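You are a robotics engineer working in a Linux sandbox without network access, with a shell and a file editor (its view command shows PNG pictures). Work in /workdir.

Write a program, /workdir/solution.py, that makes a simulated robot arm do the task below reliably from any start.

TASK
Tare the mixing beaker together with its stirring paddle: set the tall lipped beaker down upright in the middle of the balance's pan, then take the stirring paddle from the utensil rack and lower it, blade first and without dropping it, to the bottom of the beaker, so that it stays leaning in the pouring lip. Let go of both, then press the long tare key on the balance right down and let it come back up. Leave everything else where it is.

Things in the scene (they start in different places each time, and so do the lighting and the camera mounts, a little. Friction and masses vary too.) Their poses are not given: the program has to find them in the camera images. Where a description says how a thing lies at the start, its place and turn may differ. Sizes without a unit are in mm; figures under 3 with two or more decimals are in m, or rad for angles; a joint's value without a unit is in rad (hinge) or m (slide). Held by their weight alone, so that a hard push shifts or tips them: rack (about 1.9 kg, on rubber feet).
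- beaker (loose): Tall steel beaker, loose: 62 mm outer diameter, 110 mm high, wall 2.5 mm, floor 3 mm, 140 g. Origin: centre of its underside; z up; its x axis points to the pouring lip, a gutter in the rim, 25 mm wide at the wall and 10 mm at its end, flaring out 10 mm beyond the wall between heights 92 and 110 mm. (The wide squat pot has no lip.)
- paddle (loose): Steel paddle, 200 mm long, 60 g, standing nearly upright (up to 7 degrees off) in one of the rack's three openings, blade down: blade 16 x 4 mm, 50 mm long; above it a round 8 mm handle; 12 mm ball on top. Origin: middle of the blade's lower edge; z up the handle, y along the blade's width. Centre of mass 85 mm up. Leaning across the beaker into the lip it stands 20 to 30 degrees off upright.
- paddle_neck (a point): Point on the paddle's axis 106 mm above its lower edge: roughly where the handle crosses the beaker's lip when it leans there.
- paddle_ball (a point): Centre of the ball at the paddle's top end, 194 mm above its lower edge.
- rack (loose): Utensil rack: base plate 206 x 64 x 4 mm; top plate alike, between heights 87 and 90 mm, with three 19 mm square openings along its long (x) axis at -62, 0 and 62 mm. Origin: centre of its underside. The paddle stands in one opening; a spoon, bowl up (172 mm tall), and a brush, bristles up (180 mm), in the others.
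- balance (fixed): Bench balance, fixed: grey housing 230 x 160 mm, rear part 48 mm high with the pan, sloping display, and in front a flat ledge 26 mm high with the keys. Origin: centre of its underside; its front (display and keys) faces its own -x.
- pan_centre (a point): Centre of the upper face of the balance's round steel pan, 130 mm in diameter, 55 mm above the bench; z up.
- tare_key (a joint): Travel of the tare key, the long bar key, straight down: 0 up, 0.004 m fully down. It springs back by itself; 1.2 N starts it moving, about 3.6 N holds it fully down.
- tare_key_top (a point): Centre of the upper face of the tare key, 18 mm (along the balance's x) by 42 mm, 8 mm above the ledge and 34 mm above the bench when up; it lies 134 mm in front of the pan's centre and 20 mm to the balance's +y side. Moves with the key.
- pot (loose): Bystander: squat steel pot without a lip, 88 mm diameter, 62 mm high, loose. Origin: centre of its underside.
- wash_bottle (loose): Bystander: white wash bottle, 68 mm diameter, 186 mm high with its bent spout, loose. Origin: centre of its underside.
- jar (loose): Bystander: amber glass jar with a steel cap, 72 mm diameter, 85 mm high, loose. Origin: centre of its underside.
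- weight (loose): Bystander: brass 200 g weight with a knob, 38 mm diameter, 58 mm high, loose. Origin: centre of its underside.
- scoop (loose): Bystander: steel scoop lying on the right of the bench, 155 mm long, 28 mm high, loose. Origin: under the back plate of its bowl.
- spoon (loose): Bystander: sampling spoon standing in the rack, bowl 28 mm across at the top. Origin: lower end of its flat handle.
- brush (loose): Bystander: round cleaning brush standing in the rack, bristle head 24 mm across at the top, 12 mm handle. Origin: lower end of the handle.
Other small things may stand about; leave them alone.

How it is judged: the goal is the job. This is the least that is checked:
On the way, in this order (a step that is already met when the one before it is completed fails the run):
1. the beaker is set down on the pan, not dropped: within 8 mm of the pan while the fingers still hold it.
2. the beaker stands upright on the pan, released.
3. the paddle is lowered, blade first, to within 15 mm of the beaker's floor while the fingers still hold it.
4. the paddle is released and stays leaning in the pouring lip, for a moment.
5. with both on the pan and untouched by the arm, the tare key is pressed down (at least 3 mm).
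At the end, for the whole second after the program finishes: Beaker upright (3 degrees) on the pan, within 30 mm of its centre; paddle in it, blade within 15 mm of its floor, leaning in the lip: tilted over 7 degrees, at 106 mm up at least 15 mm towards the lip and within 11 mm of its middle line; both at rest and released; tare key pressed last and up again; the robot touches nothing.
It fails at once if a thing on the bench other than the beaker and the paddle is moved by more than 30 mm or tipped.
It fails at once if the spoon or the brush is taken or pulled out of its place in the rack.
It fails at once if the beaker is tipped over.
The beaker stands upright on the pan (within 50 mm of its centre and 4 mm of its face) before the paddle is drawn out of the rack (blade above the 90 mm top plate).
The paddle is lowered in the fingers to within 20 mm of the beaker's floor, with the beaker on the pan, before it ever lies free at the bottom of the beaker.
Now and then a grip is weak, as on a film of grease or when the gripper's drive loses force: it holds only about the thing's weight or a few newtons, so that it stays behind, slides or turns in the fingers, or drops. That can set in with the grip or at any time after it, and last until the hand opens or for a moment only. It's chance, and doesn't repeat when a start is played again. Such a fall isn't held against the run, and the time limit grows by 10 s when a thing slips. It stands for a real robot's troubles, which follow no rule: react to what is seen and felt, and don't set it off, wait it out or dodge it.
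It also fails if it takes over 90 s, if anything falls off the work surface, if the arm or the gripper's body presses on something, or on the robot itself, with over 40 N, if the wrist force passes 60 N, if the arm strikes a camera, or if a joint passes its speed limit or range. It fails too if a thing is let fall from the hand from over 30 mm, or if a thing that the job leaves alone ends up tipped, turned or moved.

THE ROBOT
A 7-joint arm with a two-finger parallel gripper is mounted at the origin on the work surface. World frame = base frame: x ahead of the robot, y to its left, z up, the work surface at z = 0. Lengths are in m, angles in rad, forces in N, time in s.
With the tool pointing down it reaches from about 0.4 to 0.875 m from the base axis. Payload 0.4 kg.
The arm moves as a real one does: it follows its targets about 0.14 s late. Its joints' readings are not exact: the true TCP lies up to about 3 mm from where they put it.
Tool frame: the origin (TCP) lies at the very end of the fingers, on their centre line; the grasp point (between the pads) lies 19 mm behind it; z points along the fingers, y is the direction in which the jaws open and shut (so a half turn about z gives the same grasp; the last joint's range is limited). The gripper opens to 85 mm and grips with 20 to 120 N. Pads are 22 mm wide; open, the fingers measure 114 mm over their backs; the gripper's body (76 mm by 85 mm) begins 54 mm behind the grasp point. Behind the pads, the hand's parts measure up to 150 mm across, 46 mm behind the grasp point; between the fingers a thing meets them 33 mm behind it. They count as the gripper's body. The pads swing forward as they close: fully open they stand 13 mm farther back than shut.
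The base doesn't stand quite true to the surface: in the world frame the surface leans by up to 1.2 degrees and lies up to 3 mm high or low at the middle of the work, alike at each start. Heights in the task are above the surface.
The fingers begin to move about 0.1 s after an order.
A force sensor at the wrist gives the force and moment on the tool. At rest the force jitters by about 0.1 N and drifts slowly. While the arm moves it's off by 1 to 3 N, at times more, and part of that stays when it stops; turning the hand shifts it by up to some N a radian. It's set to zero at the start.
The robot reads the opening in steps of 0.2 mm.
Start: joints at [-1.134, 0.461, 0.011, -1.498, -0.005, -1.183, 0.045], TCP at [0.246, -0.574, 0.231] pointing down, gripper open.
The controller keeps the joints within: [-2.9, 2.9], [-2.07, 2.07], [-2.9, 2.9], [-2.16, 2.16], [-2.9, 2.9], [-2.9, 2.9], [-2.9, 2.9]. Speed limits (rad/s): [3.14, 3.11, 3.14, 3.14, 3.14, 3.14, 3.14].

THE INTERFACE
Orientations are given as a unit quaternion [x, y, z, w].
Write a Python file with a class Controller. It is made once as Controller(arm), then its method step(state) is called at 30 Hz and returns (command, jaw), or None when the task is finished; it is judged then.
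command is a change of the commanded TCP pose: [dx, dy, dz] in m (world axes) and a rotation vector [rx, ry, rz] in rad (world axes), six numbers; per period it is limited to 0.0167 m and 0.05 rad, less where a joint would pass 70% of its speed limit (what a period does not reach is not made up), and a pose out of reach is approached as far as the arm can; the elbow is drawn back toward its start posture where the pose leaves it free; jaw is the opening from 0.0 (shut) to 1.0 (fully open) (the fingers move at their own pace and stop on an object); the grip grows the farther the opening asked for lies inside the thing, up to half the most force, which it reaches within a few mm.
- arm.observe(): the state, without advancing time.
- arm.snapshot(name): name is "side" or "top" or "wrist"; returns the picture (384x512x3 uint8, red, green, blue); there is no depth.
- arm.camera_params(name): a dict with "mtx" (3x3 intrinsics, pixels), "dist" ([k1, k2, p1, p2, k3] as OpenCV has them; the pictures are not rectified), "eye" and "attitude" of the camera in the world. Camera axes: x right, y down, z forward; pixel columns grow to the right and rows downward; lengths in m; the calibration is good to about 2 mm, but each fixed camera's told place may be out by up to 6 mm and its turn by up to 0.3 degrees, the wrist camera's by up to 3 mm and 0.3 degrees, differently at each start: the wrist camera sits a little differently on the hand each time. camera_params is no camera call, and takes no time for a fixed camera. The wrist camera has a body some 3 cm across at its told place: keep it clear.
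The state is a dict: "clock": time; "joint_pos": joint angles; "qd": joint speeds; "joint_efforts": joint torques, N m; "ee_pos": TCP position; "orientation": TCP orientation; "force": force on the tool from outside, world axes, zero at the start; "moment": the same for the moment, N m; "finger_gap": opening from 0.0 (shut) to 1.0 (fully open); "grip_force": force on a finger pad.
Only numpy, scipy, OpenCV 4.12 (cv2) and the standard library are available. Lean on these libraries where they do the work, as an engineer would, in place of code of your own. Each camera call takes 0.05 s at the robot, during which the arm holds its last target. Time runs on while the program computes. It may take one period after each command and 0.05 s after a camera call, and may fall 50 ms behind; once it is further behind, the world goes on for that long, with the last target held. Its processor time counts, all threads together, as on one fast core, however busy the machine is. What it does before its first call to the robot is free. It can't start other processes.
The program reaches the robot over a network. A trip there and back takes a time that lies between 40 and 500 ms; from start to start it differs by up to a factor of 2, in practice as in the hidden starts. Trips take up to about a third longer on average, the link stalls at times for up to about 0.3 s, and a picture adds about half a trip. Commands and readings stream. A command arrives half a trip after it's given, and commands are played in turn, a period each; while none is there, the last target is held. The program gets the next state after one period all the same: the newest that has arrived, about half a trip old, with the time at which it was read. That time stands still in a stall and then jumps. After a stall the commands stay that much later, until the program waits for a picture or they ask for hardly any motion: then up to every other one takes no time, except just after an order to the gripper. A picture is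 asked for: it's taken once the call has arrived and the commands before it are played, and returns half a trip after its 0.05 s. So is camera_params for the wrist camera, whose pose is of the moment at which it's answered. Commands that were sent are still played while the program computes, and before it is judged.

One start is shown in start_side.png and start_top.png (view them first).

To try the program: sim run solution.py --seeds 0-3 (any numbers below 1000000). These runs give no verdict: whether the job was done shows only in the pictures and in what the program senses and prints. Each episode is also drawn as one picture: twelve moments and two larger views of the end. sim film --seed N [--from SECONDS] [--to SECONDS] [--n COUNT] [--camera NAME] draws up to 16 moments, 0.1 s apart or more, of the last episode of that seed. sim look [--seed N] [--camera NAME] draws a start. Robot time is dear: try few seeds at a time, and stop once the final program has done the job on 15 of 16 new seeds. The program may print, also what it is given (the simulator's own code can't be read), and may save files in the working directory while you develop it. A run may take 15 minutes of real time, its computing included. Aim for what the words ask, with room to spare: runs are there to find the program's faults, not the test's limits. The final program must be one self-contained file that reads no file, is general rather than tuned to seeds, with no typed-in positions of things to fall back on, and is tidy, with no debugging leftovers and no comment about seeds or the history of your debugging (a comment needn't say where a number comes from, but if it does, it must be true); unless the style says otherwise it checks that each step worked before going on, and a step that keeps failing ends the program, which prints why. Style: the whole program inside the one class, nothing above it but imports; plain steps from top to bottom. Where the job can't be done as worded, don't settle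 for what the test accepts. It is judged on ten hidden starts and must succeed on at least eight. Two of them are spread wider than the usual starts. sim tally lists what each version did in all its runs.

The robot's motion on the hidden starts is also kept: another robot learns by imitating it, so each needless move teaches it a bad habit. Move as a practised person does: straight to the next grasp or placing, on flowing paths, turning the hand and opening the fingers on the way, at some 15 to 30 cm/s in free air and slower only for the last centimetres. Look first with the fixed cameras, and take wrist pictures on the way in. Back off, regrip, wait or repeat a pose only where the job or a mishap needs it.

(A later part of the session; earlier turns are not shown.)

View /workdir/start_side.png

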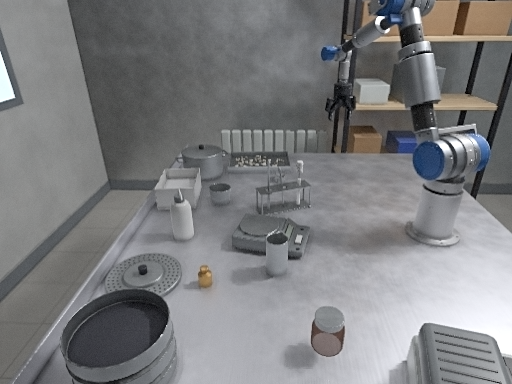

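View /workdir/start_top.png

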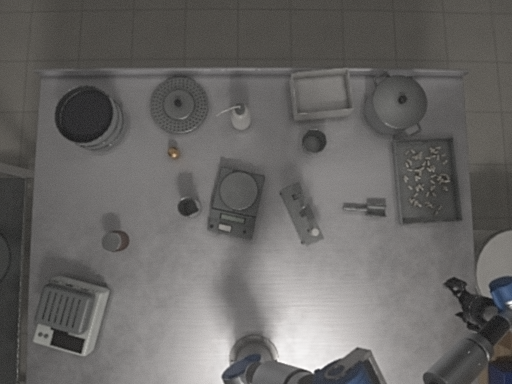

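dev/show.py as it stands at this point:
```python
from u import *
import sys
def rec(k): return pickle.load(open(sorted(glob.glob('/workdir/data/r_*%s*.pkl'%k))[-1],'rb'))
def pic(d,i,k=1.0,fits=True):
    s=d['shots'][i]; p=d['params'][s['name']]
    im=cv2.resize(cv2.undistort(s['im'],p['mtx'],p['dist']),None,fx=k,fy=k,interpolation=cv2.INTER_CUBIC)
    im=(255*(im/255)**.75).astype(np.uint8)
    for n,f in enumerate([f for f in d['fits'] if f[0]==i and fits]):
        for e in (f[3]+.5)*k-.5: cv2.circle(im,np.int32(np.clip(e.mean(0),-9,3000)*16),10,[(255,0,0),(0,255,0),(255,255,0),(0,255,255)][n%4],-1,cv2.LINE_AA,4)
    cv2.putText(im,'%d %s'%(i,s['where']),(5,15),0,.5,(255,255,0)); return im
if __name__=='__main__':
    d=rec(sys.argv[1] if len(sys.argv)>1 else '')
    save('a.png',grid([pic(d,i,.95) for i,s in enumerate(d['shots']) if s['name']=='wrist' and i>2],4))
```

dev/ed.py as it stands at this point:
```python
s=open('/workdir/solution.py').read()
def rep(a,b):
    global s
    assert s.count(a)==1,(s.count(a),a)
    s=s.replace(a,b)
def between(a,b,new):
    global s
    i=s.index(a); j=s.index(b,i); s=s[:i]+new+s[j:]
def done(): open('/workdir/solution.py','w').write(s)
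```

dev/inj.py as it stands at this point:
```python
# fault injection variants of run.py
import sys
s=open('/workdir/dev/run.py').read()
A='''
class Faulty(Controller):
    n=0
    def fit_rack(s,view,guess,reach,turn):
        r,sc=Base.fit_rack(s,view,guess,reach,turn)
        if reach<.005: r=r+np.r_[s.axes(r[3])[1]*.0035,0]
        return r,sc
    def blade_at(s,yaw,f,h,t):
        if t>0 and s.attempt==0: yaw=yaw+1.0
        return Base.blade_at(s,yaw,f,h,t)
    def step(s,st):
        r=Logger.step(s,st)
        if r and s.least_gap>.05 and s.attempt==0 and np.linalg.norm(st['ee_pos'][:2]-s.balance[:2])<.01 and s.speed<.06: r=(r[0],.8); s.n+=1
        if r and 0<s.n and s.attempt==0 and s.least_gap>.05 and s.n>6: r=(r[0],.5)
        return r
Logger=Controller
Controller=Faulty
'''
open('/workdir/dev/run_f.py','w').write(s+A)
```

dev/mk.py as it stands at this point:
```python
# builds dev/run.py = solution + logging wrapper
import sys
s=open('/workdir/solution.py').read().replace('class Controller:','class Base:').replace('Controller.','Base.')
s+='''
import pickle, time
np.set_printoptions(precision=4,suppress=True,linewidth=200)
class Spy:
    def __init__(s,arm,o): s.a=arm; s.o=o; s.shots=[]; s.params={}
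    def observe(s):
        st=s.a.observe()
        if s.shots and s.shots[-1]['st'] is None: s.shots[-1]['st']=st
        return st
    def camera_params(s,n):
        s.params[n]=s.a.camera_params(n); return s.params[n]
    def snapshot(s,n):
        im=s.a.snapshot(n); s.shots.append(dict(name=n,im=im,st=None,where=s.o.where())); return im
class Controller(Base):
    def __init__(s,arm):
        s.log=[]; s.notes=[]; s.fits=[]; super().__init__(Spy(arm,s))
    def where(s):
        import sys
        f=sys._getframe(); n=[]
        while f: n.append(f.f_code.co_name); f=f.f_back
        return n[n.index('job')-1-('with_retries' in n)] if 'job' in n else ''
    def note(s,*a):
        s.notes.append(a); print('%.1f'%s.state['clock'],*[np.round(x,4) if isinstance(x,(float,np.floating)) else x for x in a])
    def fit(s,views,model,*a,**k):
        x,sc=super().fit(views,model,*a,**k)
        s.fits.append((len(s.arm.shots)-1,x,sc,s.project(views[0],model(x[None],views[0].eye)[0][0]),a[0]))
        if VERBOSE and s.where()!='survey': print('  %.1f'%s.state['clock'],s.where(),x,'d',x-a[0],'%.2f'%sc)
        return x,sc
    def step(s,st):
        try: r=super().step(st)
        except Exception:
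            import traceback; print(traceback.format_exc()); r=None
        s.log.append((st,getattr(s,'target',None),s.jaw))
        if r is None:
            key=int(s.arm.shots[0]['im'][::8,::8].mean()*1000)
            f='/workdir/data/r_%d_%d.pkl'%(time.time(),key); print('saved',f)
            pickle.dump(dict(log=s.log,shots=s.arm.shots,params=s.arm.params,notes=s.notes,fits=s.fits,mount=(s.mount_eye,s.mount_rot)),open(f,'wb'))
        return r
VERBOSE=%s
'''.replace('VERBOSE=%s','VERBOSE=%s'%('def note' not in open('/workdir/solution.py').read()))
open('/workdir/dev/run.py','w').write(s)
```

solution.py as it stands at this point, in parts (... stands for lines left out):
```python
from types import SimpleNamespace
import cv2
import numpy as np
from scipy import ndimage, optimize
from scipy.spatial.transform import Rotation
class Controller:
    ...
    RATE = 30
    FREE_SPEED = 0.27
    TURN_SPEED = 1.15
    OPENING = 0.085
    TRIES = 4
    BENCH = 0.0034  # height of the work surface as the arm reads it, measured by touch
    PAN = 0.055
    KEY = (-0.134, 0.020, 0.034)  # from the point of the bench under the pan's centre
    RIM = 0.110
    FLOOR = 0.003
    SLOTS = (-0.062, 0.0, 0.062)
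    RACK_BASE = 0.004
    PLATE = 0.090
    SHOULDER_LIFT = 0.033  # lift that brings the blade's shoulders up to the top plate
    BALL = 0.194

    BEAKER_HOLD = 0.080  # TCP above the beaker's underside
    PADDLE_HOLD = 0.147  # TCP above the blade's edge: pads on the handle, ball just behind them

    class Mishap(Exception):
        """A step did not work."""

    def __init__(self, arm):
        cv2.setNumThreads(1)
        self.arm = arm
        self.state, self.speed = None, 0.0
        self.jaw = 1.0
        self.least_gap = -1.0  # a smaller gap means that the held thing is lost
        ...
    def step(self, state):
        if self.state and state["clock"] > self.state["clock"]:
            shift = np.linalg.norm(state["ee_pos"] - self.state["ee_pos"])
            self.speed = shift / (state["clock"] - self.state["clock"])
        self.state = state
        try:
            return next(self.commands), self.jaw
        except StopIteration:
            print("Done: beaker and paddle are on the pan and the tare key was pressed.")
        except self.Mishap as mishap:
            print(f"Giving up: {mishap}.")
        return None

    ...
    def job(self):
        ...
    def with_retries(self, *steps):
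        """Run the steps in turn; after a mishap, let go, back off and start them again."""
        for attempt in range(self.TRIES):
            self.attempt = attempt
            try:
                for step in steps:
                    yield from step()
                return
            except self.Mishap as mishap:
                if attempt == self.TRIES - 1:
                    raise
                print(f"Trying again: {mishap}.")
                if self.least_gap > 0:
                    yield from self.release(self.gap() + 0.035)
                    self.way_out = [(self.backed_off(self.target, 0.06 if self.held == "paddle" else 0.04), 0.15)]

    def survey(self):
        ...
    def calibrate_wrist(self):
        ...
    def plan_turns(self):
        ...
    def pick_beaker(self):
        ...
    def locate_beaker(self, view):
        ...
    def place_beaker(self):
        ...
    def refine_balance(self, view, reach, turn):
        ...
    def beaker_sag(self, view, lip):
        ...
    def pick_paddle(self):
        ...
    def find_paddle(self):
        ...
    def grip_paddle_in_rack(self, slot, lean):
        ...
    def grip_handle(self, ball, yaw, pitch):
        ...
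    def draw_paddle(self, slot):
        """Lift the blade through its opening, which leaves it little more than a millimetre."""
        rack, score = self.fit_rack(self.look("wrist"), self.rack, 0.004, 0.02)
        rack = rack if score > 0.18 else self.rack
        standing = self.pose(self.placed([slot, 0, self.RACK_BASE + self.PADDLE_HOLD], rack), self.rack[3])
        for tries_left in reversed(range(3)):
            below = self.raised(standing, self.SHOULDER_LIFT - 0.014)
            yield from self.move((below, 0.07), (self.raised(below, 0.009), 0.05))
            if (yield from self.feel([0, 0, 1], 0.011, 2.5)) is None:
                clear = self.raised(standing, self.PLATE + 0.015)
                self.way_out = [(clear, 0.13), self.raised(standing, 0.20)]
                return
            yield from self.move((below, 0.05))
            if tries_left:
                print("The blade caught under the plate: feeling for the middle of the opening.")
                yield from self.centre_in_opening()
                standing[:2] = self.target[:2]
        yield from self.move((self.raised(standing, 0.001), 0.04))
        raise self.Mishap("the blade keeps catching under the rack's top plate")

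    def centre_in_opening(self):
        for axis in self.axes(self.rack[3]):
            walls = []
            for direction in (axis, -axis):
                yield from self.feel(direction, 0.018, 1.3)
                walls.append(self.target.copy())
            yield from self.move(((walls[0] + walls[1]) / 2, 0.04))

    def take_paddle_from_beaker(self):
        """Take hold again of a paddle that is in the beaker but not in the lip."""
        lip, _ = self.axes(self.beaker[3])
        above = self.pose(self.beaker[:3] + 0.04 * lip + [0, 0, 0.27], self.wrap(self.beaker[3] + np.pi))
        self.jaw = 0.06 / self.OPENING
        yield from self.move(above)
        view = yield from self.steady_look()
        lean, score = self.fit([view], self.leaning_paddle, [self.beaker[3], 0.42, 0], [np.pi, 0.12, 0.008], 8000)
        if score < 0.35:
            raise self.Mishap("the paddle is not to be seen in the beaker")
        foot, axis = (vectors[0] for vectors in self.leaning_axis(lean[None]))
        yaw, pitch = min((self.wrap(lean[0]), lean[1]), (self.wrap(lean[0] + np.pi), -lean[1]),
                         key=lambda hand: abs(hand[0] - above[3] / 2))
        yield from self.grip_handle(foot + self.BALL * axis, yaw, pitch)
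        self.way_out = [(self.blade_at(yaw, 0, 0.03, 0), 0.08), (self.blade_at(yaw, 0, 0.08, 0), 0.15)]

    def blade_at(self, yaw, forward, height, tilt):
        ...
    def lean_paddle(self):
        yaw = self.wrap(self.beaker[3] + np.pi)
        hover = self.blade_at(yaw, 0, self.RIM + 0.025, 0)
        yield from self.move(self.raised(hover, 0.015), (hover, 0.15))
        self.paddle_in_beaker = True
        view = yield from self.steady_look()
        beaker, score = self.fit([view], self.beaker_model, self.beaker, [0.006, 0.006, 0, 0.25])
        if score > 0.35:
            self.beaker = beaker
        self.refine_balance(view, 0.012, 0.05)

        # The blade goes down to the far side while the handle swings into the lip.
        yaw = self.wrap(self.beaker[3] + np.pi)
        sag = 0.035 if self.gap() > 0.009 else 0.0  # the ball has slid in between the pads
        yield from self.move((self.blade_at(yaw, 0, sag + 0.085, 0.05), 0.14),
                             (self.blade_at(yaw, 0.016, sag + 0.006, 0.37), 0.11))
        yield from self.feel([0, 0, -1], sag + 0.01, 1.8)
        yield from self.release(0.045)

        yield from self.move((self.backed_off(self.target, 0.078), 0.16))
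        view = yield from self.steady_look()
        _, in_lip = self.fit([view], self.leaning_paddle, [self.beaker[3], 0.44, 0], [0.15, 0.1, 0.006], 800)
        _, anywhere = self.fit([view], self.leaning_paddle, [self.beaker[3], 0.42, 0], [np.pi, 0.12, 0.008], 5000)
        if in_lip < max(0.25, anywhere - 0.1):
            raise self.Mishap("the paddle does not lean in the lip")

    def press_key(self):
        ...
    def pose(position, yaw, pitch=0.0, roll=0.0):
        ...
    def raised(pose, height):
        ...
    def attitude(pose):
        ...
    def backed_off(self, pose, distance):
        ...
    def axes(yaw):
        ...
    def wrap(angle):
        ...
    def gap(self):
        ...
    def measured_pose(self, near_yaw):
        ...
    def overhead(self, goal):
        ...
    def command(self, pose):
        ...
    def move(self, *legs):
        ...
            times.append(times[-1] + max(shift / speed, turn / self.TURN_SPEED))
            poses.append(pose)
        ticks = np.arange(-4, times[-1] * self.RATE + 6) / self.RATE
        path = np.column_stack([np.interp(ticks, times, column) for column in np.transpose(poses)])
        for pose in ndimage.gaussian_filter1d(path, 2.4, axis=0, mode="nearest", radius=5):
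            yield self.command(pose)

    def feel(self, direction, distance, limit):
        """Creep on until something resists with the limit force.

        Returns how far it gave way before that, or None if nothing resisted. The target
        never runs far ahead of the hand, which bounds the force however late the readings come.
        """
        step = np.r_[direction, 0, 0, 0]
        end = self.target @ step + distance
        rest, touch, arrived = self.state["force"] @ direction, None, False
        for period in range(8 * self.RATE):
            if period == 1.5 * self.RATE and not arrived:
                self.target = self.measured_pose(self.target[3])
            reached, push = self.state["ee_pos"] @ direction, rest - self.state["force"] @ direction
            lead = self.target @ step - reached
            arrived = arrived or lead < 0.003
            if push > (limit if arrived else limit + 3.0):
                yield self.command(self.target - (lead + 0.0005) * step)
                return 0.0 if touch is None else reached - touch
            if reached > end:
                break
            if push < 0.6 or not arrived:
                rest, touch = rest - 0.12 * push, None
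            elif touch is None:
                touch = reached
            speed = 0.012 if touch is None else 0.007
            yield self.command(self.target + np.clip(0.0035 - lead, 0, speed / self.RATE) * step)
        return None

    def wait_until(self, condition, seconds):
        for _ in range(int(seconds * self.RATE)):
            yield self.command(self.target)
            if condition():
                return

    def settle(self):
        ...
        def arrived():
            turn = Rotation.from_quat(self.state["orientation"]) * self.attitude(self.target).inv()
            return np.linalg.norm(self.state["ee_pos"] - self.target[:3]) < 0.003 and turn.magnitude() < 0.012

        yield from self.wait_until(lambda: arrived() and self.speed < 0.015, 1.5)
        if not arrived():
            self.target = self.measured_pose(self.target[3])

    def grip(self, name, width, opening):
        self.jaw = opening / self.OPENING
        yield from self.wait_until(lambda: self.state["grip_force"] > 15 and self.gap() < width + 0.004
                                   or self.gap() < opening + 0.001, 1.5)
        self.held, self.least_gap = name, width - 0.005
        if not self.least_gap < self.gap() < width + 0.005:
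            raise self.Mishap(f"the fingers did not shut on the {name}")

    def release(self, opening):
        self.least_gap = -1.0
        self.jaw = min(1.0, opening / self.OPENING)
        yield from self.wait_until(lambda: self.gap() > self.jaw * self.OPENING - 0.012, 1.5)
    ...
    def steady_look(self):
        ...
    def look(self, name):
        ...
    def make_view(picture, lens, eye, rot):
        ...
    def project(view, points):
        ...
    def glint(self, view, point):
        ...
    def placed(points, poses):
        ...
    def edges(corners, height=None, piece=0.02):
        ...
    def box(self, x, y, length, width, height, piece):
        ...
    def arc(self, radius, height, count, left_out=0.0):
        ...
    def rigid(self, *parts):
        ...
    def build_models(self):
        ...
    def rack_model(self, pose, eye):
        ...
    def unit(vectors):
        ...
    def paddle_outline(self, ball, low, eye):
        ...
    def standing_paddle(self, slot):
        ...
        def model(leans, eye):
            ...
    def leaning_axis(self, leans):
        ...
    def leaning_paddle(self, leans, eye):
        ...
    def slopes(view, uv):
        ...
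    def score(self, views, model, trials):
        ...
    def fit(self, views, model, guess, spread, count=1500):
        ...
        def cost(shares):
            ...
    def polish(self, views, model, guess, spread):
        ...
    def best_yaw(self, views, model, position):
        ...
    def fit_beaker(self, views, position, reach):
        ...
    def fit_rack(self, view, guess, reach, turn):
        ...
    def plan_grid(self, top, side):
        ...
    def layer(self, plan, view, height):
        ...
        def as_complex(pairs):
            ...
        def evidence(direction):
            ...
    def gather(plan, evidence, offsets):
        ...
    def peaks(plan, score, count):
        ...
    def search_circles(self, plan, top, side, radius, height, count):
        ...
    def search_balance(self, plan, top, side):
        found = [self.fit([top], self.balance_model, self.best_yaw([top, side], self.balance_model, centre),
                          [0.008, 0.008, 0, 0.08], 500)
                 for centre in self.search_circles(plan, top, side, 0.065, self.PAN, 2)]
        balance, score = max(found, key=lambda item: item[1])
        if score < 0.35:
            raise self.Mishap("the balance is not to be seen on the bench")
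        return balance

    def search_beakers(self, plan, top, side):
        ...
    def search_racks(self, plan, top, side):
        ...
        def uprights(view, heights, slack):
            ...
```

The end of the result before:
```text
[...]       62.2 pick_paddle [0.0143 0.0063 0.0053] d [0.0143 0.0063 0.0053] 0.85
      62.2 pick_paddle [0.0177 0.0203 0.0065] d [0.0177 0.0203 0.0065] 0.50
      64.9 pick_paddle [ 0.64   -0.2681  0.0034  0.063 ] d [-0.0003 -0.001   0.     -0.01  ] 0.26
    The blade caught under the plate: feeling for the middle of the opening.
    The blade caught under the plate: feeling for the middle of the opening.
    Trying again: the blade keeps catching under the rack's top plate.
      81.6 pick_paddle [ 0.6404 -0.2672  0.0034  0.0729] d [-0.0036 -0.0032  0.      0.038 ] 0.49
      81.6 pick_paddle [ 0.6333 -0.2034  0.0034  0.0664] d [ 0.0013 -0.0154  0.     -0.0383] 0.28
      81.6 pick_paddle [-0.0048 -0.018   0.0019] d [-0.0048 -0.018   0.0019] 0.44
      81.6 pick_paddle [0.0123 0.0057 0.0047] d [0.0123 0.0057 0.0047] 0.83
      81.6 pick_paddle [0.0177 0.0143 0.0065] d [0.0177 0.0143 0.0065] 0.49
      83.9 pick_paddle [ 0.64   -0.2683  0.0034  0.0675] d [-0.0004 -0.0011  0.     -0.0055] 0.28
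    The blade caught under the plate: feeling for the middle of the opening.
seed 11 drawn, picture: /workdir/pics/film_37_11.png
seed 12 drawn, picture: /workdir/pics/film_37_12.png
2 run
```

```bash
cd /workdir/dev; cat > t10.py <<'E'
from show import *
np.set_printoptions(precision=1,suppress=True,linewidth=200,floatmode='fixed')
d=rec(sys.argv[1]); a,b,k=map(float,sys.argv[2:5]); L=[l for l in d['log'] if a<=l[0]['clock']<=b]; s0,t0,_=L[0]
A=R.from_euler('z',t0[3]).as_matrix()
for st,tg,j in L[::int(k)]: print('%.2f'%st['clock'],'pos',(st['ee_pos']-t0[:3])@A*1e3,'tg',(tg[:3]-t0[:3])@A*1e3,'F',(st['force']-s0['force'])@A,'M',(st['moment']-s0['moment'])@A*100,'gf %.0f'%st['grip_force'])
E
python t10.py 102462 17.9 25.5 3
```

```text
17.93 pos [-0.5 -0.4 -0.1] tg [0.0 0.0 0.0] F [0.0 0.0 0.0] M [0.0 0.0 0.0] gf 58
18.03 pos [-0.4 -0.3 -0.1] tg [-0.0  0.4  1.8] F [-0.1 -0.1 -0.3] M [-3.5  5.2 -0.2] gf 58
18.13 pos [-0.4 -0.3 -0.1] tg [-0.2  1.6  6.8] F [-0.0 -0.1 -1.6] M [-3.1  2.8  0.1] gf 58
18.23 pos [-0.5 -0.7  0.2] tg [-0.3  3.1 13.3] F [ 0.3 -0.7 -3.7] M [-22.9 -13.6   0.2] gf 58
18.33 pos [-0.7 -0.4  1.7] tg [-0.4  4.1 19.5] F [ 0.4 -0.8 -3.5] M [-22.7 -12.9  -0.0] gf 58
18.43 pos [-1.1  0.9  4.9] tg [-0.5  4.4 24.4] F [ 0.2 -1.1 -4.3] M [-21.2 -13.3   0.5] gf 58
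18.53 pos [-1.1  2.7 11.7] tg [-0.5  4.5 27.1] F [ 0.6 -0.9 -3.6] M [-20.4 -12.1   0.2] gf 58
18.63 pos [-0.7  4.0 19.2] tg [-0.5  4.5 27.8] F [-0.5 -0.7 -3.5] M [-20.3 -12.6   0.0] gf 58
18.73 pos [-0.5  4.5 24.8] tg [-0.5  4.5 28.2] F [ 0.1 -0.6 -2.9] M [-20.7 -12.5  -0.2] gf 58
18.83 pos [-0.4  4.5 27.4] tg [-0.5  4.5 29.4] F [ 0.2 -0.6 -2.9] M [-21.6 -12.6   0.4] gf 58
18.93 pos [-0.5  4.3 28.1] tg [-0.5  4.5 30.6] F [ 0.2 -0.7 -3.4] M [-21.5 -12.1  -0.1] gf 58
19.03 pos [-0.6  4.2 28.7] tg [-0.5  4.5 31.8] F [ 0.2 -0.6 -3.4] M [-21.8 -12.5   0.2] gf 58
19.13 pos [-0.6  4.3 29.7] tg [-0.5  4.5 33.0] F [ 0.2 -0.5 -3.3] M [-21.1 -12.2   0.2] gf 58
19.23 pos [-0.5  4.4 31.2] tg [-0.5  4.5 34.2] F [ 0.4 -0.6 -3.4] M [-21.6 -11.7  -0.2] gf 58
19.33 pos [-0.5  4.4 32.5] tg [-0.5  4.5 35.4] F [ 0.3 -0.5 -3.5] M [-21.4 -12.1   0.5] gf 58
19.43 pos [-0.7  4.3 33.3] tg [-0.5  4.5 32.7] F [ 0.9  0.1 -8.6] M [ -6.4 -31.1  -0.2] gf 58
19.53 pos [-1.1  4.2 33.7] tg [-0.5  4.5 31.9] F [  1.9   0.8 -13.5] M [ 10.3 -59.0  -1.0] gf 58
19.63 pos [-1.2  3.9 33.8] tg [-0.5  4.5 29.0] F [  2.1   0.4 -13.8] M [  0.6 -62.3  -0.8] gf 58
19.73 pos [-1.1  3.9 33.9] tg [-0.5  4.5 24.5] F [  1.5  -0.3 -14.3] M [-15.8 -44.4  -0.6] gf 58
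19.83 pos [-0.7  4.2 33.9] tg [-0.5  4.5 20.6] F [ -0.1  -1.6 -14.7] M [-54.7  -0.5   0.5] gf 58
19.93 pos [ 1.4  5.6 33.0] tg [-0.5  4.5 19.0] F [ 0.4 -1.9 -1.2] M [-65.6  -1.4   0.2] gf 59
20.03 pos [ 2.5  5.8 29.3] tg [-0.5  4.5 18.8] F [ 0.3 -2.7 -2.2] M [-74.9 -13.4  -0.3] gf 59
20.13 pos [ 1.7  5.7 24.2] tg [ 0.7  4.5 18.8] F [ 0.8 -1.1 -3.4] M [-38.9 -16.7   0.2] gf 59
20.23 pos [ 0.4  5.6 21.1] tg [ 1.9  4.5 18.8] F [ 0.3 -0.5 -3.2] M [-22.9 -11.9  -0.3] gf 59
20.33 pos [ 0.2  5.3 20.0] tg [ 3.1  4.5 18.8] F [ 0.2 -0.5 -3.3] M [-20.9 -11.8  -0.1] gf 59
20.43 pos [ 0.5  4.4 19.0] tg [ 4.0  4.5 18.8] F [ 0.4 -0.6 -3.3] M [-21.8 -11.6  -0.1] gf 59
20.53 pos [ 0.9  3.4 18.0] tg [ 4.4  4.5 18.8] F [ 0.1 -0.7 -3.4] M [-22.3 -11.5   0.1] gf 59
20.63 pos [ 2.4  3.6 18.1] tg [ 5.6  4.5 18.8] F [ 0.5 -0.8 -3.4] M [-20.9 -13.1   0.2] gf 59
20.73 pos [ 3.5  3.9 18.6] tg [ 6.8  4.5 18.8] F [ 0.1 -0.7 -3.5] M [-22.2 -12.5   0.2] gf 59
20.83 pos [ 4.4  4.2 18.9] tg [ 7.9  4.5 18.8] F [-0.1 -0.7 -3.3] M [-23.5  -3.7  -0.1] gf 59
20.93 pos [ 5.0  4.2 18.9] tg [ 3.9  4.5 18.8] F [-1.6 -0.7 -2.8] M [-24.4  31.3  -0.2] gf 59
21.03 pos [ 5.7  4.3 18.8] tg [ 2.7  4.5 18.8] F [-3.1 -1.0 -1.8] M [-30.1  72.9   0.0] gf 59
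21.13 pos [ 5.7  4.4 18.8] tg [ 2.2  4.5 18.8] F [-2.6 -2.1 -2.0] M [-60.5  58.5  -0.3] gf 59
21.23 pos [ 5.1  5.1 18.6] tg [ 1.6  4.5 18.8] F [-1.3 -1.3 -2.4] M [-41.3  27.0  -0.1] gf 59
21.33 pos [ 4.2  5.5 17.8] tg [ 5.3  4.5 18.8] F [ 0.6 -0.5 -3.3] M [-19.9 -13.1   0.5] gf 59
21.43 pos [ 3.1  5.0 17.5] tg [ 5.1  4.5 18.8] F [-0.1 -0.7 -3.2] M [-22.3  -7.7   0.5] gf 59
21.53 pos [ 3.3  4.6 17.6] tg [ 4.9  4.5 18.8] F [ 0.3 -0.5 -3.1] M [-20.7 -13.3   0.1] gf 59
21.63 pos [ 3.5  4.0 17.7] tg [ 4.8  4.5 18.8] F [ 0.2 -0.5 -3.4] M [-21.2 -11.9   0.3] gf 59
21.73 pos [ 3.9  3.8 18.0] tg [ 4.8  5.7 18.8] F [ 0.1 -0.7 -3.3] M [-20.3 -12.7   0.9] gf 59
21.83 pos [ 4.5  3.7 18.5] tg [ 4.8  6.9 18.8] F [-0.1 -0.6 -3.4] M [-20.7  -5.9   0.5] gf 59
21.93 pos [ 4.6  3.9 18.9] tg [ 4.8  7.4 18.8] F [-0.4 -0.8 -3.6] M [-30.5   4.2   0.8] gf 59
22.03 pos [ 4.7  5.1 19.6] tg [ 4.8  8.5 18.8] F [-0.8 -1.0 -3.7] M [-35.9  12.1  -0.3] gf 59
22.13 pos [ 4.6  6.1 20.1] tg [ 4.8  5.6 18.8] F [-0.5 -2.4 -4.8] M [-68.4   4.9  -0.4] gf 59
22.23 pos [ 4.5  6.4 20.5] tg [ 4.8  4.4 18.8] F [-0.3 -3.4 -5.6] M [-95.0   9.0  -0.1] gf 59
22.33 pos [ 4.6  6.7 20.8] tg [ 4.8  3.2 18.8] F [-0.9 -3.2 -5.6] M [-96.3  17.4   0.4] gf 59
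22.43 pos [ 4.7  6.4 20.8] tg [ 4.8  2.9 18.8] F [-0.9 -2.1 -5.2] M [-64.9  26.7   0.5] gf 59
22.53 pos [ 5.1  6.2 20.8] tg [ 4.8  2.7 18.8] F [-2.1 -1.7 -5.0] M [-53.9  55.1   0.2] gf 59
22.63 pos [ 5.3  5.8 20.7] tg [ 4.8  6.5 18.8] F [-2.7 -0.8 -1.7] M [-26.9  69.2   1.1] gf 59
22.73 pos [ 5.3  5.4 20.4] tg [ 4.8  6.4 18.8] F [-2.7  0.0 -2.1] M [ 0.5 66.6  1.0] gf 59
22.83 pos [ 5.1  5.6 20.3] tg [ 4.8  6.2 18.8] F [-1.8 -1.3 -2.0] M [-43.7  48.6   0.6] gf 59
22.93 pos [ 5.0  5.7 19.9] tg [ 4.8  6.1 18.8] F [-1.3 -1.0 -1.7] M [-33.0  34.6  -0.1] gf 59
23.03 pos [ 4.8  5.7 19.4] tg [ 4.8  6.1 19.2] F [-1.1 -0.7 -2.2] M [-23.0  22.3   0.3] gf 59
23.13 pos [ 4.7  5.6 19.1] tg [ 4.8  6.1 21.3] F [-0.5 -0.5 -2.8] M [-18.2  13.1  -0.1] gf 59
23.23 pos [ 4.6  5.6 18.9] tg [ 4.8  6.1 24.9] F [-0.2 -0.4 -3.1] M [-14.1   3.9   0.8] gf 59
23.33 pos [ 4.5  5.5 19.4] tg [ 4.8  6.1 27.3] F [-0.0 -0.4 -3.4] M [-20.5  -6.3   0.4] gf 59
23.43 pos [ 4.6  5.4 20.7] tg [ 4.8  6.1 27.8] F [ 0.4 -0.5 -3.4] M [-21.8 -12.4   0.7] gf 59
23.53 pos [ 4.5  5.5 22.3] tg [ 4.8  6.1 27.8] F [ 0.3 -0.2 -3.7] M [-20.3 -12.7   0.1] gf 59
23.63 pos [ 4.6  5.6 24.6] tg [ 4.8  6.1 28.1] F [-0.1 -0.4 -3.5] M [-20.4 -11.9   0.6] gf 59
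23.73 pos [ 4.6  5.8 26.4] tg [ 4.8  6.1 29.3] F [-0.0 -0.3 -3.7] M [-21.9  -5.5  -0.2] gf 59
23.83 pos [ 4.6  5.8 27.3] tg [ 4.8  6.1 30.5] F [-0.2 -0.5 -3.8] M [-21.6  -3.1   0.4] gf 59
23.93 pos [ 4.6  5.7 28.3] tg [ 4.8  6.1 31.7] F [-0.2 -0.5 -3.8] M [-21.1  -0.4   0.7] gf 59
24.03 pos [ 4.7  5.8 29.7] tg [ 4.8  6.1 32.9] F [-0.2 -0.6 -3.9] M [-21.9   4.0   0.4] gf 59
24.13 pos [ 4.7  5.8 31.1] tg [ 4.8  6.1 34.1] F [-0.4 -0.5 -4.0] M [-23.7   6.4   0.3] gf 59
24.23 pos [ 4.7  5.8 32.3] tg [ 4.8  6.1 35.3] F [-0.4 -0.8 -4.0] M [-23.7   9.2   0.5] gf 59
24.33 pos [ 4.5  5.8 33.2] tg [ 4.8  6.1 32.5] F [ 0.1 -0.5 -9.9] M [-20.4  -9.4   0.3] gf 59
24.43 pos [ 4.1  5.6 33.4] tg [ 4.8  6.1 31.8] F [  1.2   0.6 -14.0] M [ -1.2 -39.8  -1.0] gf 59
24.53 pos [ 4.0  5.5 33.6] tg [ 4.8  6.1 28.9] F [  1.1   0.2 -13.8] M [ -6.3 -38.0  -0.6] gf 59
24.63 pos [ 4.2  5.6 33.6] tg [ 4.8  6.1 24.3] F [  0.1  -0.7 -14.4] M [-30.8 -15.3   0.3] gf 59
24.73 pos [ 4.8  6.0 33.5] tg [ 4.8  6.1 20.5] F [ -1.8  -2.1 -15.1] M [-66.2  35.2   0.8] gf 59
24.83 pos [ 5.7  6.5 32.9] tg [ 4.8  6.1 19.0] F [-4.4 -4.3  1.2] M [-118.1  114.5    0.0] gf 60
24.93 pos [ 6.2  6.7 29.8] tg [ 4.8  6.1 18.8] F [-5.1 -4.7  2.9] M [-128.1  140.3   -0.4] gf 60
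25.03 pos [ 6.1  6.7 26.5] tg [ 6.0  6.1 18.8] F [-4.8 -4.0  2.2] M [-120.2  132.8    0.5] gf 60
25.13 pos [ 6.1  6.7 25.0] tg [ 7.2  6.1 18.8] F [-5.1 -4.3  2.6] M [-120.6  134.5   -0.1] gf 60
25.23 pos [ 6.2  6.7 24.6] tg [ 8.4  6.1 18.8] F [-5.1 -4.1  3.1] M [-114.1  136.8    0.1] gf 60
25.33 pos [ 6.1  6.7 23.9] tg [ 9.6  6.1 18.8] F [-4.7 -3.9  2.2] M [-100.6  126.9   -0.7] gf 60
25.43 pos [ 6.0  6.6 22.9] tg [ 9.6  6.1 18.8] F [-4.5 -3.2  1.4] M [-86.2 112.8   0.3] gf 60
```

```bash
cd /workdir/dev; python - <<'E'
from ed import *
between("    def centre_in_opening(self):","    def take_paddle_from_beaker",'''    def centre_in_opening(self):
        """Touch opposite sides of the opening with the handle and go halfway between them."""
        yield from self.settle()
        for axis in self.axes(self.rack[3]):
            walls = []
            for direction in (axis, -axis):
                yield from self.feel(direction, 0.02, 1.6, self.free_force)
                walls.append(self.target)
            yield from self.move(((walls[0] + walls[1]) / 2, 0.04))
            yield from self.settle()

''')
between("    def feel(self","    def wait_until",'''    def feel(self, direction, distance, limit, free_force=None):
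        """Creep on until something resists with the limit force.

        Returns how far it gave way before that, or None if nothing resisted. The target
        never runs far ahead of the hand, which bounds the force however late the readings come.
        Unless the force without contact is given, it is learnt on the way.
        """
        step = np.r_[direction, 0, 0, 0]
        end = self.target @ step + distance
        rest = (self.state["force"] if free_force is None else free_force) @ direction
        touch, arrived = None, False
        for period in range(8 * self.RATE):
            if period == 1.5 * self.RATE and not arrived:
                self.target = self.measured_pose(self.target[3])
            reached, push = self.state["ee_pos"] @ direction, rest - self.state["force"] @ direction
            lead = self.target @ step - reached
            arrived = arrived or lead < 0.003
            if push > (limit if arrived else limit + 3.0):
                yield self.command(self.target - (lead + 0.0005) * step)
                return 0.0 if touch is None else reached - touch
            if reached > end:
                break
            if push < 0.6 or not arrived:
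                touch = None
                rest -= 0.12 * push if free_force is None else 0.0
            elif touch is None:
                touch = reached
            speed = 0.012 if touch is None else 0.007
            yield self.command(self.target + np.clip(0.0035 - lead, 0, speed / self.RATE) * step)
        return None

''')
between("    def grip(self","        self.held, self",'''    def grip(self, name, width, opening):
        """Shut the fingers on a thing of this width, and watch the grip from then on."""
        self.jaw = opening / self.OPENING
        yield from self.wait_until(lambda: self.gap() < width + 0.014, 1.5)
        self.free_force = self.state["force"]
        yield from self.wait_until(lambda: self.gap() < (width + 0.004 if self.state["grip_force"] > 15 else opening + 0.001), 1.0)
''')
done()
s=open('inj.py').read().replace("if r and s.least_gap>.05","if 0 and r and s.least_gap>.05"); open('inj.py','w').write(s)
E
cd ..; python dev/mk.py; python dev/inj.py; sim run dev/run_f.py --seeds 11-12 | grep -v "_beaker \["
```

```text
seed 11: ran (49.94 s, 0.97 s of it while the program computed)
  peaks (forces smoothed over 0.04 s; joint_speed as a share of its limit): {'wrist_N': 16.52, 'joint_speed': 0.47}
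  printed:
      1.0 calibrate_wrist [-0.0019  0.0004  0.0016  0.    ] d [-0.0019  0.0004  0.0016  0.    ] 0.79
      11.9 pick_paddle [ 0.3994  0.2194  0.0034 -0.2449] d [-0.0006  0.0034  0.     -0.0005] 0.46
      11.9 pick_paddle [ 0.449   0.2735  0.0034 -0.2474] d [-0.011   0.0095  0.     -0.0031] 0.18
      11.9 pick_paddle [ 0.3807  0.2242  0.0034 -0.245 ] d [ 0.0167  0.0002  0.     -0.0006] 0.32
      11.9 pick_paddle [ 0.0233 -0.0159 -0.0016] d [ 0.0233 -0.0159 -0.0016] 0.48
      11.9 pick_paddle [ 0.0221 -0.016   0.0056] d [ 0.0221 -0.016   0.0056] 0.34
      11.9 pick_paddle [0.0016 0.0008 0.0008] d [0.0016 0.0008 0.0008] 0.58
      14.3 pick_paddle [ 0.4008  0.2188  0.0034 -0.2336] d [ 0.0015 -0.0005  0.      0.0113] 0.25
    The blade caught under the plate: feeling for the middle of the opening.
      27.7 lean_paddle [ 0.5826 -0.1017  0.0584 -2.5945] d [-0.0005 -0.0017  0.     -0.0043] 0.65
      27.7 lean_paddle [ 0.5813 -0.1024  0.0034 -0.2366] d [ 0.0001 -0.0019  0.      0.0038] 0.72
      32.6 lean_paddle [-2.472   0.4005 -0.0023] d [ 0.1226 -0.0395 -0.0023] 0.27
      32.6 lean_paddle [-1.5948  0.3855  0.0006] d [ 0.9997 -0.0345  0.0006] 0.61
    Trying again: the paddle does not lean in the lip.
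      34.4 pick_paddle [-1.6089  0.3892  0.0004] d [ 0.9856 -0.0308  0.0004] 0.64
      39.9 lean_paddle [ 0.5829 -0.1008  0.0584 -2.5821] d [0.0003 0.0008 0.     0.0124] 0.63
      39.9 lean_paddle [ 0.5815 -0.1014  0.0034 -0.2366] d [0.0003 0.001  0.     0.    ] 0.73
      44.4 lean_paddle [-2.581   0.447   0.0019] d [0.0012 0.007  0.0019] 0.45
      44.4 lean_paddle [-2.5816  0.447   0.002 ] d [0.0005 0.027  0.002 ] 0.46
    Done: beaker and paddle are on the pan and the tare key was pressed.
    saved /workdir/data/r_1799225682_102462.pkl
seed 12: stopped at 27.16 s: the force at the wrist passed 60 N (27.16 s, 0.74 s of it while the program computed)
  peaks (forces smoothed over 0.04 s; joint_speed as a share of its limit): {'wrist_N': 60.25, 'joint_speed': 0.37}
  printed:
      1.0 calibrate_wrist [ 0.0013 -0.0008 -0.0013  0.    ] d [ 0.0013 -0.0008 -0.0013  0.    ] 0.80
    Trying again: the beaker slipped out of the fingers.
      17.7 pick_paddle [ 0.6397 -0.268   0.0034  0.0716] d [-0.0043 -0.004   0.      0.0367] 0.46
      17.7 pick_paddle [ 0.6395 -0.2038  0.0034  0.0669] d [ 0.0075 -0.0158  0.     -0.0379] 0.25
      17.7 pick_paddle [ 0.01   -0.0071 -0.0003] d [ 0.01   -0.0071 -0.0003] 0.47
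      17.7 pick_paddle [ 0.0009  0.0001 -0.0002] d [ 0.0009  0.0001 -0.0002] 0.83
      17.7 pick_paddle [0.0197 0.015  0.0045] d [0.0197 0.015  0.0045] 0.42
      20.0 pick_paddle [ 0.6384 -0.2679  0.0034  0.0573] d [-0.0013  0.0001  0.     -0.0142] 0.30
      26.1 lean_paddle [0.6624 0.1533 0.0584 3.6386] d [ 0.0052 -0.0001  0.     -0.1218] 0.12
      26.1 lean_paddle [ 0.6548  0.1542  0.0034 -0.1634] d [-0.0019 -0.0003  0.     -0.0258] 0.43
seed 11 drawn, picture: /workdir/pics/film_39_11.png
seed 12 drawn, picture: /workdir/pics/film_39_12.png
2 run
```

```bash
cd /workdir; sim film --seed 12 --from 19.5 --to 27.1 --n 16 --camera wrist; sim film --seed 12 --from 19.5 --to 27.1 --n 16 --camera side; ls -t pics | head -3
```

View /workdir/pics/film_39_12.png

```text
picture: /workdir/pics/part_0_12.png
picture: /workdir/pics/part_1_12.png
part_1_12.png
part_0_12.png
film_39_12.png
```

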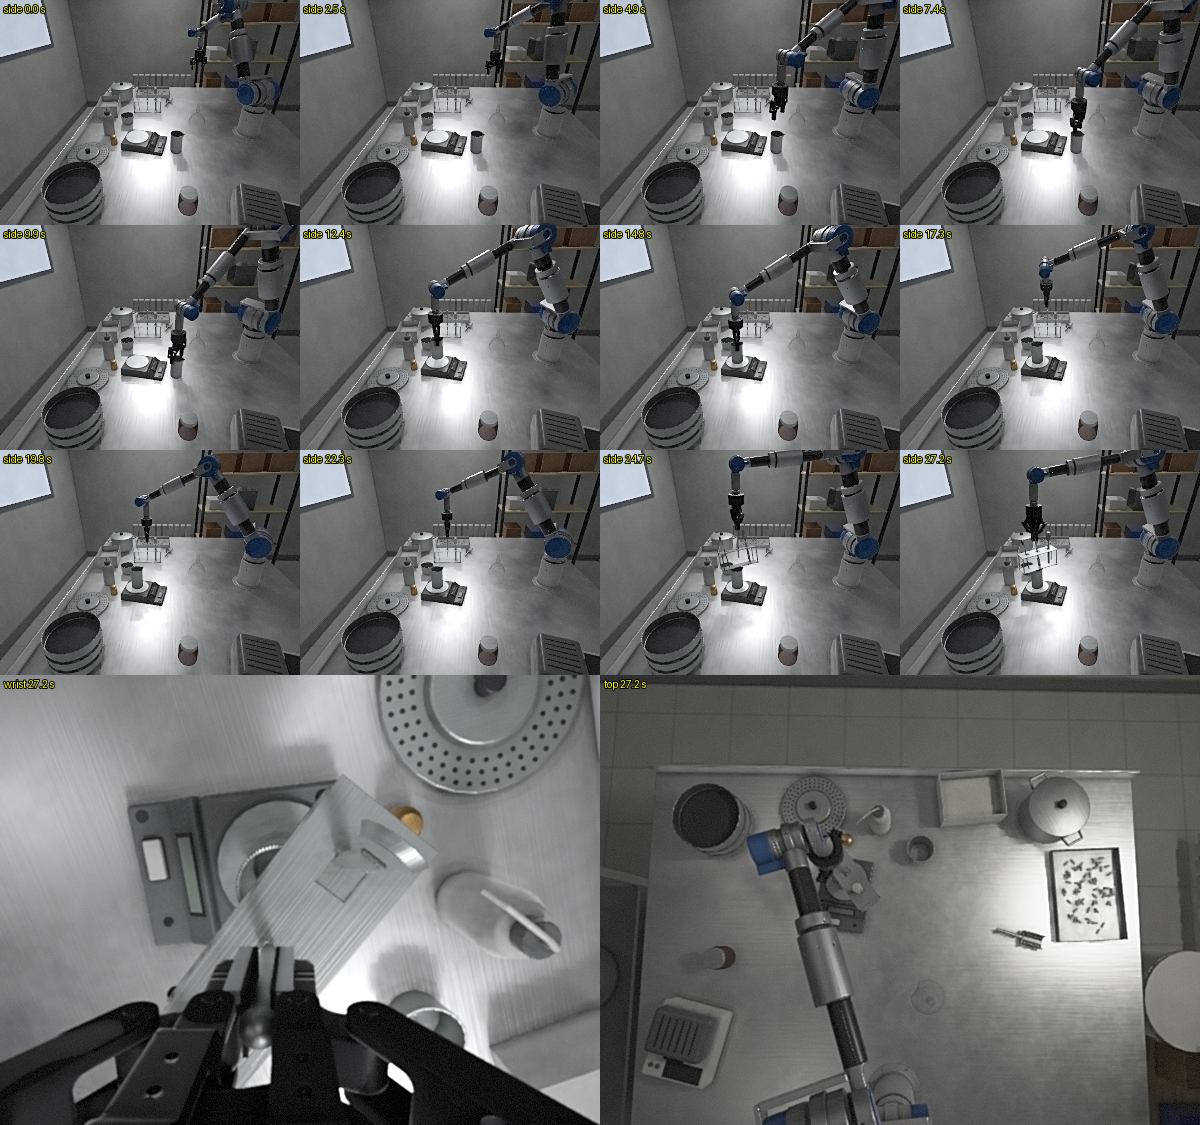

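```bash
cd /workdir; sim film --seed 12 --from 20.0 --to 23.75 --n 16 --camera wrist
```

View /workdir/pics/part_2_12.png

```text
picture: /workdir/pics/part_2_12.png
```

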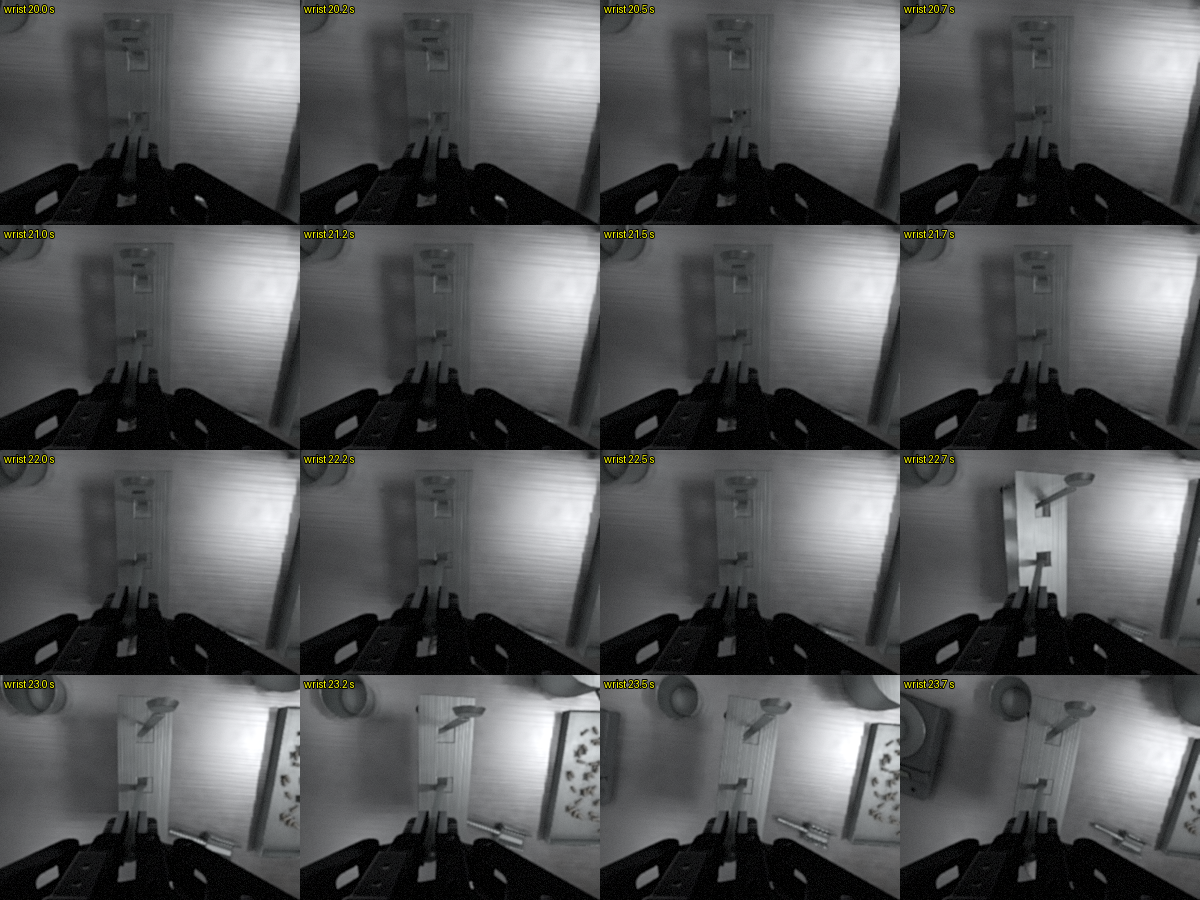

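```bash
cd /workdir/dev; python - <<'E'
from ed import *
rep("PADDLE_HOLD = 0.147","PADDLE_HOLD = 0.1485")
rep('''    class Mishap(Exception):
        """A step did not work."""
''','''    class Failure(Exception):
        """The job cannot go on."""

    class Mishap(Failure):
        """A step did not work, but may be tried again."""
''')
rep('''        except self.Mishap as mishap:
            print(f"Giving up: {mishap}.")''','''        except self.Failure as failure:
            print(f"Giving up: {failure}.")''')
rep('raise self.Mishap("the balance is not','raise self.Failure("the balance is not')
rep('''        beaker, score = self.fit([view], self.beaker_model, self.beaker, [0.006, 0.006, 0, 0.25])
        if score > 0.35:
            self.beaker = beaker
''','''        self.beaker, score = self.fit([view], self.beaker_model, self.beaker, [0.008, 0.008, 0, 0.3], 2000)
        if score < 0.25:
            raise self.Failure("the beaker is not to be seen under the paddle")
''')
between("        for tries_left in reversed(range(3)):","    def take_paddle_from_beaker",'''        for tries_left in reversed(range(3)):
            below = self.raised(standing, self.SHOULDER_LIFT - 0.014)
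            yield from self.move((below, 0.07), (self.raised(below, 0.01), 0.05))
            # A handle that slides in the fingers shows a catch only once the ball meets the pads.
            if (yield from self.feel([0, 0, 1], 0.014, 2.2)) is None:
                self.way_out = [(self.raised(standing, self.PLATE + 0.015), 0.13), self.raised(standing, 0.20)]
                return
            yield from self.move((below, 0.06))
            if tries_left:
                print("The blade caught under the plate: feeling for the middle of the opening.")
                yield from self.centre_in_opening()
                standing[:2] = self.target[:2]
        yield from self.move((self.raised(standing, 0.008), 0.04))
        yield from self.feel([0, 0, -1], 0.011, 1.8)
        raise self.Mishap("the blade keeps catching under the rack's top plate")

    def centre_in_opening(self):
        """Touch opposite sides of the opening with the handle and go halfway between them."""
        yield from self.settle()
        for axis in self.axes(self.rack[3]):
            start, walls = self.target, []
            for direction, distance in ((axis, 0.012), (-axis, 0.016)):
                if (yield from self.feel(direction, distance, 1.6, self.free_force)) is None:
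                    break
                walls.append(self.target)
            yield from self.move((np.mean(walls, axis=0) if len(walls) == 2 else start, 0.04))
            yield from self.settle()

''')
done()
s=open('mk.py').read()
s=s.replace("        if r is None:\n","""        if r is None:
            L=s.log; gf=np.array([a['grip_force'] for a,_,_ in L]); g=np.array([a['finger_gap'] for a,_,_ in L])*85; j=np.array([c for _,_,c in L])
            for nm,k in (('beaker',(abs(g-61)<2)&(j<.6)),('paddle',(abs(g-8)<4)&(j==0)&(np.abs(np.gradient(g))<.3))): print(nm,'grip force 10/50 pct',np.percentile(gf[k],[10,50]) if k.any() else None,end='; ')
""")
s=s.replace("if VERBOSE and s.where()!='survey': print('  %.1f'%s.state['clock'],s.where(),x,'d',x-a[0],'%.2f'%sc)","if VERBOSE and s.where()!='survey': print('%s %.2f'%('' if s.where()==getattr(s,'w','') else '\\\\n'+s.where(),sc),end=''); s.w=s.where()")
s=s.replace("    def step(s,st):","""    def feel(s,d,dist,*a):
        z=s.target[2]; r=yield from super().feel(d,dist,*a); print(' [feel %s at %.1f]'%(r if r is None else round(r*1e3,1),(s.state['ee_pos'][2]-z)*1e3),end=''); return r
    def step(s,st):""")
open('mk.py','w').write(s)
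E
cd ..; python dev/mk.py; sim run dev/run.py --seeds 100-107 | grep -v "drawn\|printed\|calibrate"
```

```text
seed 100: ran (29.66 s, 0.69 s of it while the program computed)
  peaks (forces smoothed over 0.04 s; joint_speed as a share of its limit): {'wrist_N': 16.37, 'joint_speed': 0.47}
    
    pick_beaker 0.66 0.61
    place_beaker 0.51 0.35 0.37 [feel 0.0 at -4.2] 0.38
    pick_paddle 0.50 0.83 0.37 0.40 0.26 [feel None at 14.3]
    lean_paddle 0.54 0.65 [feel 0.0 at -9.0] 0.41 0.41 [feel 4.0 at -7.7]Done: beaker and paddle are on the pan and the tare key was pressed.
    beaker grip force 10/50 pct [65.0704 65.0763]; paddle grip force 10/50 pct [58.0853 58.0957]; saved /workdir/data/r_1799226089_96640.pkl
seed 101: ran (30.72 s, 0.85 s of it while the program computed)
  peaks (forces smoothed over 0.04 s; joint_speed as a share of its limit): {'wrist_N': 13.9, 'joint_speed': 0.35}
    
    pick_beaker 0.59 0.64
    place_beaker 0.37 0.40 0.36 [feel 0.0 at -6.2] 0.47
    pick_paddle 0.52 0.40 0.27 0.32 0.84 0.36 0.42 0.29 [feel None at 14.3]
    lean_paddle 0.64 0.71 [feel 0.0 at -8.3] 0.49 0.49 [feel 4.0 at -7.8]Done: beaker and paddle are on the pan and the tare key was pressed.
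    beaker grip force 10/50 pct [65.0387 65.0445]; paddle grip force 10/50 pct [58.3779 58.3876]; saved /workdir/data/r_1799226081_99934.pkl
seed 102: ran (31.59 s, 0.75 s of it while the program computed)
  peaks (forces smoothed over 0.04 s; joint_speed as a share of its limit): {'wrist_N': 12.93, 'joint_speed': 0.44}
    
    pick_beaker 0.60 0.62
    place_beaker 0.49 0.23 0.32 [feel 0.0 at -15.5] 0.33
    pick_paddle 0.49 0.24 0.40 0.75 0.43 0.39 [feel None at 14.3]
    lean_paddle 0.61 0.68 [feel 0.2 at -5.8] 0.53 0.53 [feel 3.8 at -8.2]Done: beaker and paddle are on the pan and the tare key was pressed.
    beaker grip force 10/50 pct [67.3197 67.5241]; paddle grip force 10/50 pct [58.312  58.3211]; saved /workdir/data/r_1799226088_92331.pkl
seed 103: ran (32.07 s, 1.1 s of it while the program computed)
  peaks (forces smoothed over 0.04 s; joint_speed as a share of its limit): {'wrist_N': 16.55, 'joint_speed': 0.55}
    
    pick_beaker 0.59 0.64
    place_beaker 0.42 0.39 0.35 [feel 0.0 at -5.7] 0.49
    pick_paddle 0.47 0.26 0.34 0.37 0.59 0.44 0.34 0.30 [feel None at 14.1]
    lean_paddle 0.57 0.67 [feel None at -10.3] 0.54 0.54 [feel 3.9 at -8.5]Done: beaker and paddle are on the pan and the tare key was pressed.
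    beaker grip force 10/50 pct [64.9932 65.0019]; paddle grip force 10/50 pct [58.3693 58.3777]; saved /workdir/data/r_1799226089_99718.pkl
seed 104: ran (32.2 s, 0.79 s of it while the program computed)
  peaks (forces smoothed over 0.04 s; joint_speed as a share of its limit): {'wrist_N': 14.31, 'joint_speed': 0.35}
    
    pick_beaker 0.59 0.63
    place_beaker 0.41 0.27 0.25 [feel 0.0 at -5.4] 0.38
    pick_paddle 0.34 0.25 0.21 0.33 0.52 0.39 0.34 [feel None at 14.2]
    lean_paddle 0.54 0.65 [feel 0.2 at -7.9] 0.41 0.29 [feel 4.1 at -8.5]Done: beaker and paddle are on the pan and the tare key was pressed.
    beaker grip force 10/50 pct [65.0854 65.0974]; paddle grip force 10/50 pct [14.3247 14.3322]; saved /workdir/data/r_1799226202_98103.pkl
seed 105: ran (32.45 s, 0.79 s of it while the program computed)
  peaks (forces smoothed over 0.04 s; joint_speed as a share of its limit): {'wrist_N': 15.86, 'joint_speed': 0.51}
    
    pick_beaker 0.58 0.61
    place_beaker 0.40 0.31 0.30 [feel 7.1 at -5.4] 0.37
    pick_paddle 0.45 0.39 0.28 0.62 0.25 [feel None at 14.1]
    lean_paddle 0.60 0.69 [feel 0.0 at -7.6] 0.50 0.41 [feel 4.0 at -7.5]Done: beaker and paddle are on the pan and the tare key was pressed.
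    beaker grip force 10/50 pct [65.142  65.1562]; paddle grip force 10/50 pct [58.3691 58.3886]; saved /workdir/data/r_1799226212_94429.pkl
seed 106: ran (37.52 s, 0.84 s of it while the program computed)
  peaks (forces smoothed over 0.04 s; joint_speed as a share of its limit): {'wrist_N': 17.02, 'joint_speed': 0.42}
    
    pick_beaker 0.58 0.59Trying again: the beaker slipped out of the fingers.
     0.58 0.59
    place_beaker 0.45 0.25 0.21 [feel 0.0 at -5.6] 0.31
    pick_paddle 0.30 0.33 0.29 0.56 0.23 [feel None at 14.2]
    lean_paddle 0.53 0.64 [feel 0.2 at -7.2] 0.44 0.44 [feel 4.0 at -8.4]Done: beaker and paddle are on the pan and the tare key was pressed.
    beaker grip force 10/50 pct [25.2993 25.3145]; paddle grip force 10/50 pct [58.3368 58.3613]; saved /workdir/data/r_1799226260_93227.pkl
seed 107: ran (30.04 s, 0.93 s of it while the program computed)
  peaks (forces smoothed over 0.04 s; joint_speed as a share of its limit): {'wrist_N': 13.7, 'joint_speed': 0.62}
    
    pick_beaker 0.56 0.63
    place_beaker 0.44 0.42 0.35 [feel 0.0 at -6.1] 0.47
    pick_paddle 0.49 0.23 0.27 0.51 0.37 0.40 0.29 [feel None at 14.0]
    lean_paddle 0.58 0.73 [feel 0.2 at -5.1] 0.57 0.57 [feel 3.8 at -7.8]Done: beaker and paddle are on the pan and the tare key was pressed.
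    beaker grip force 10/50 pct [65.0706 65.0898]; paddle grip force 10/50 pct [8.0373 8.0496]; saved /workdir/data/r_1799226205_100687.pkl
8 run
```

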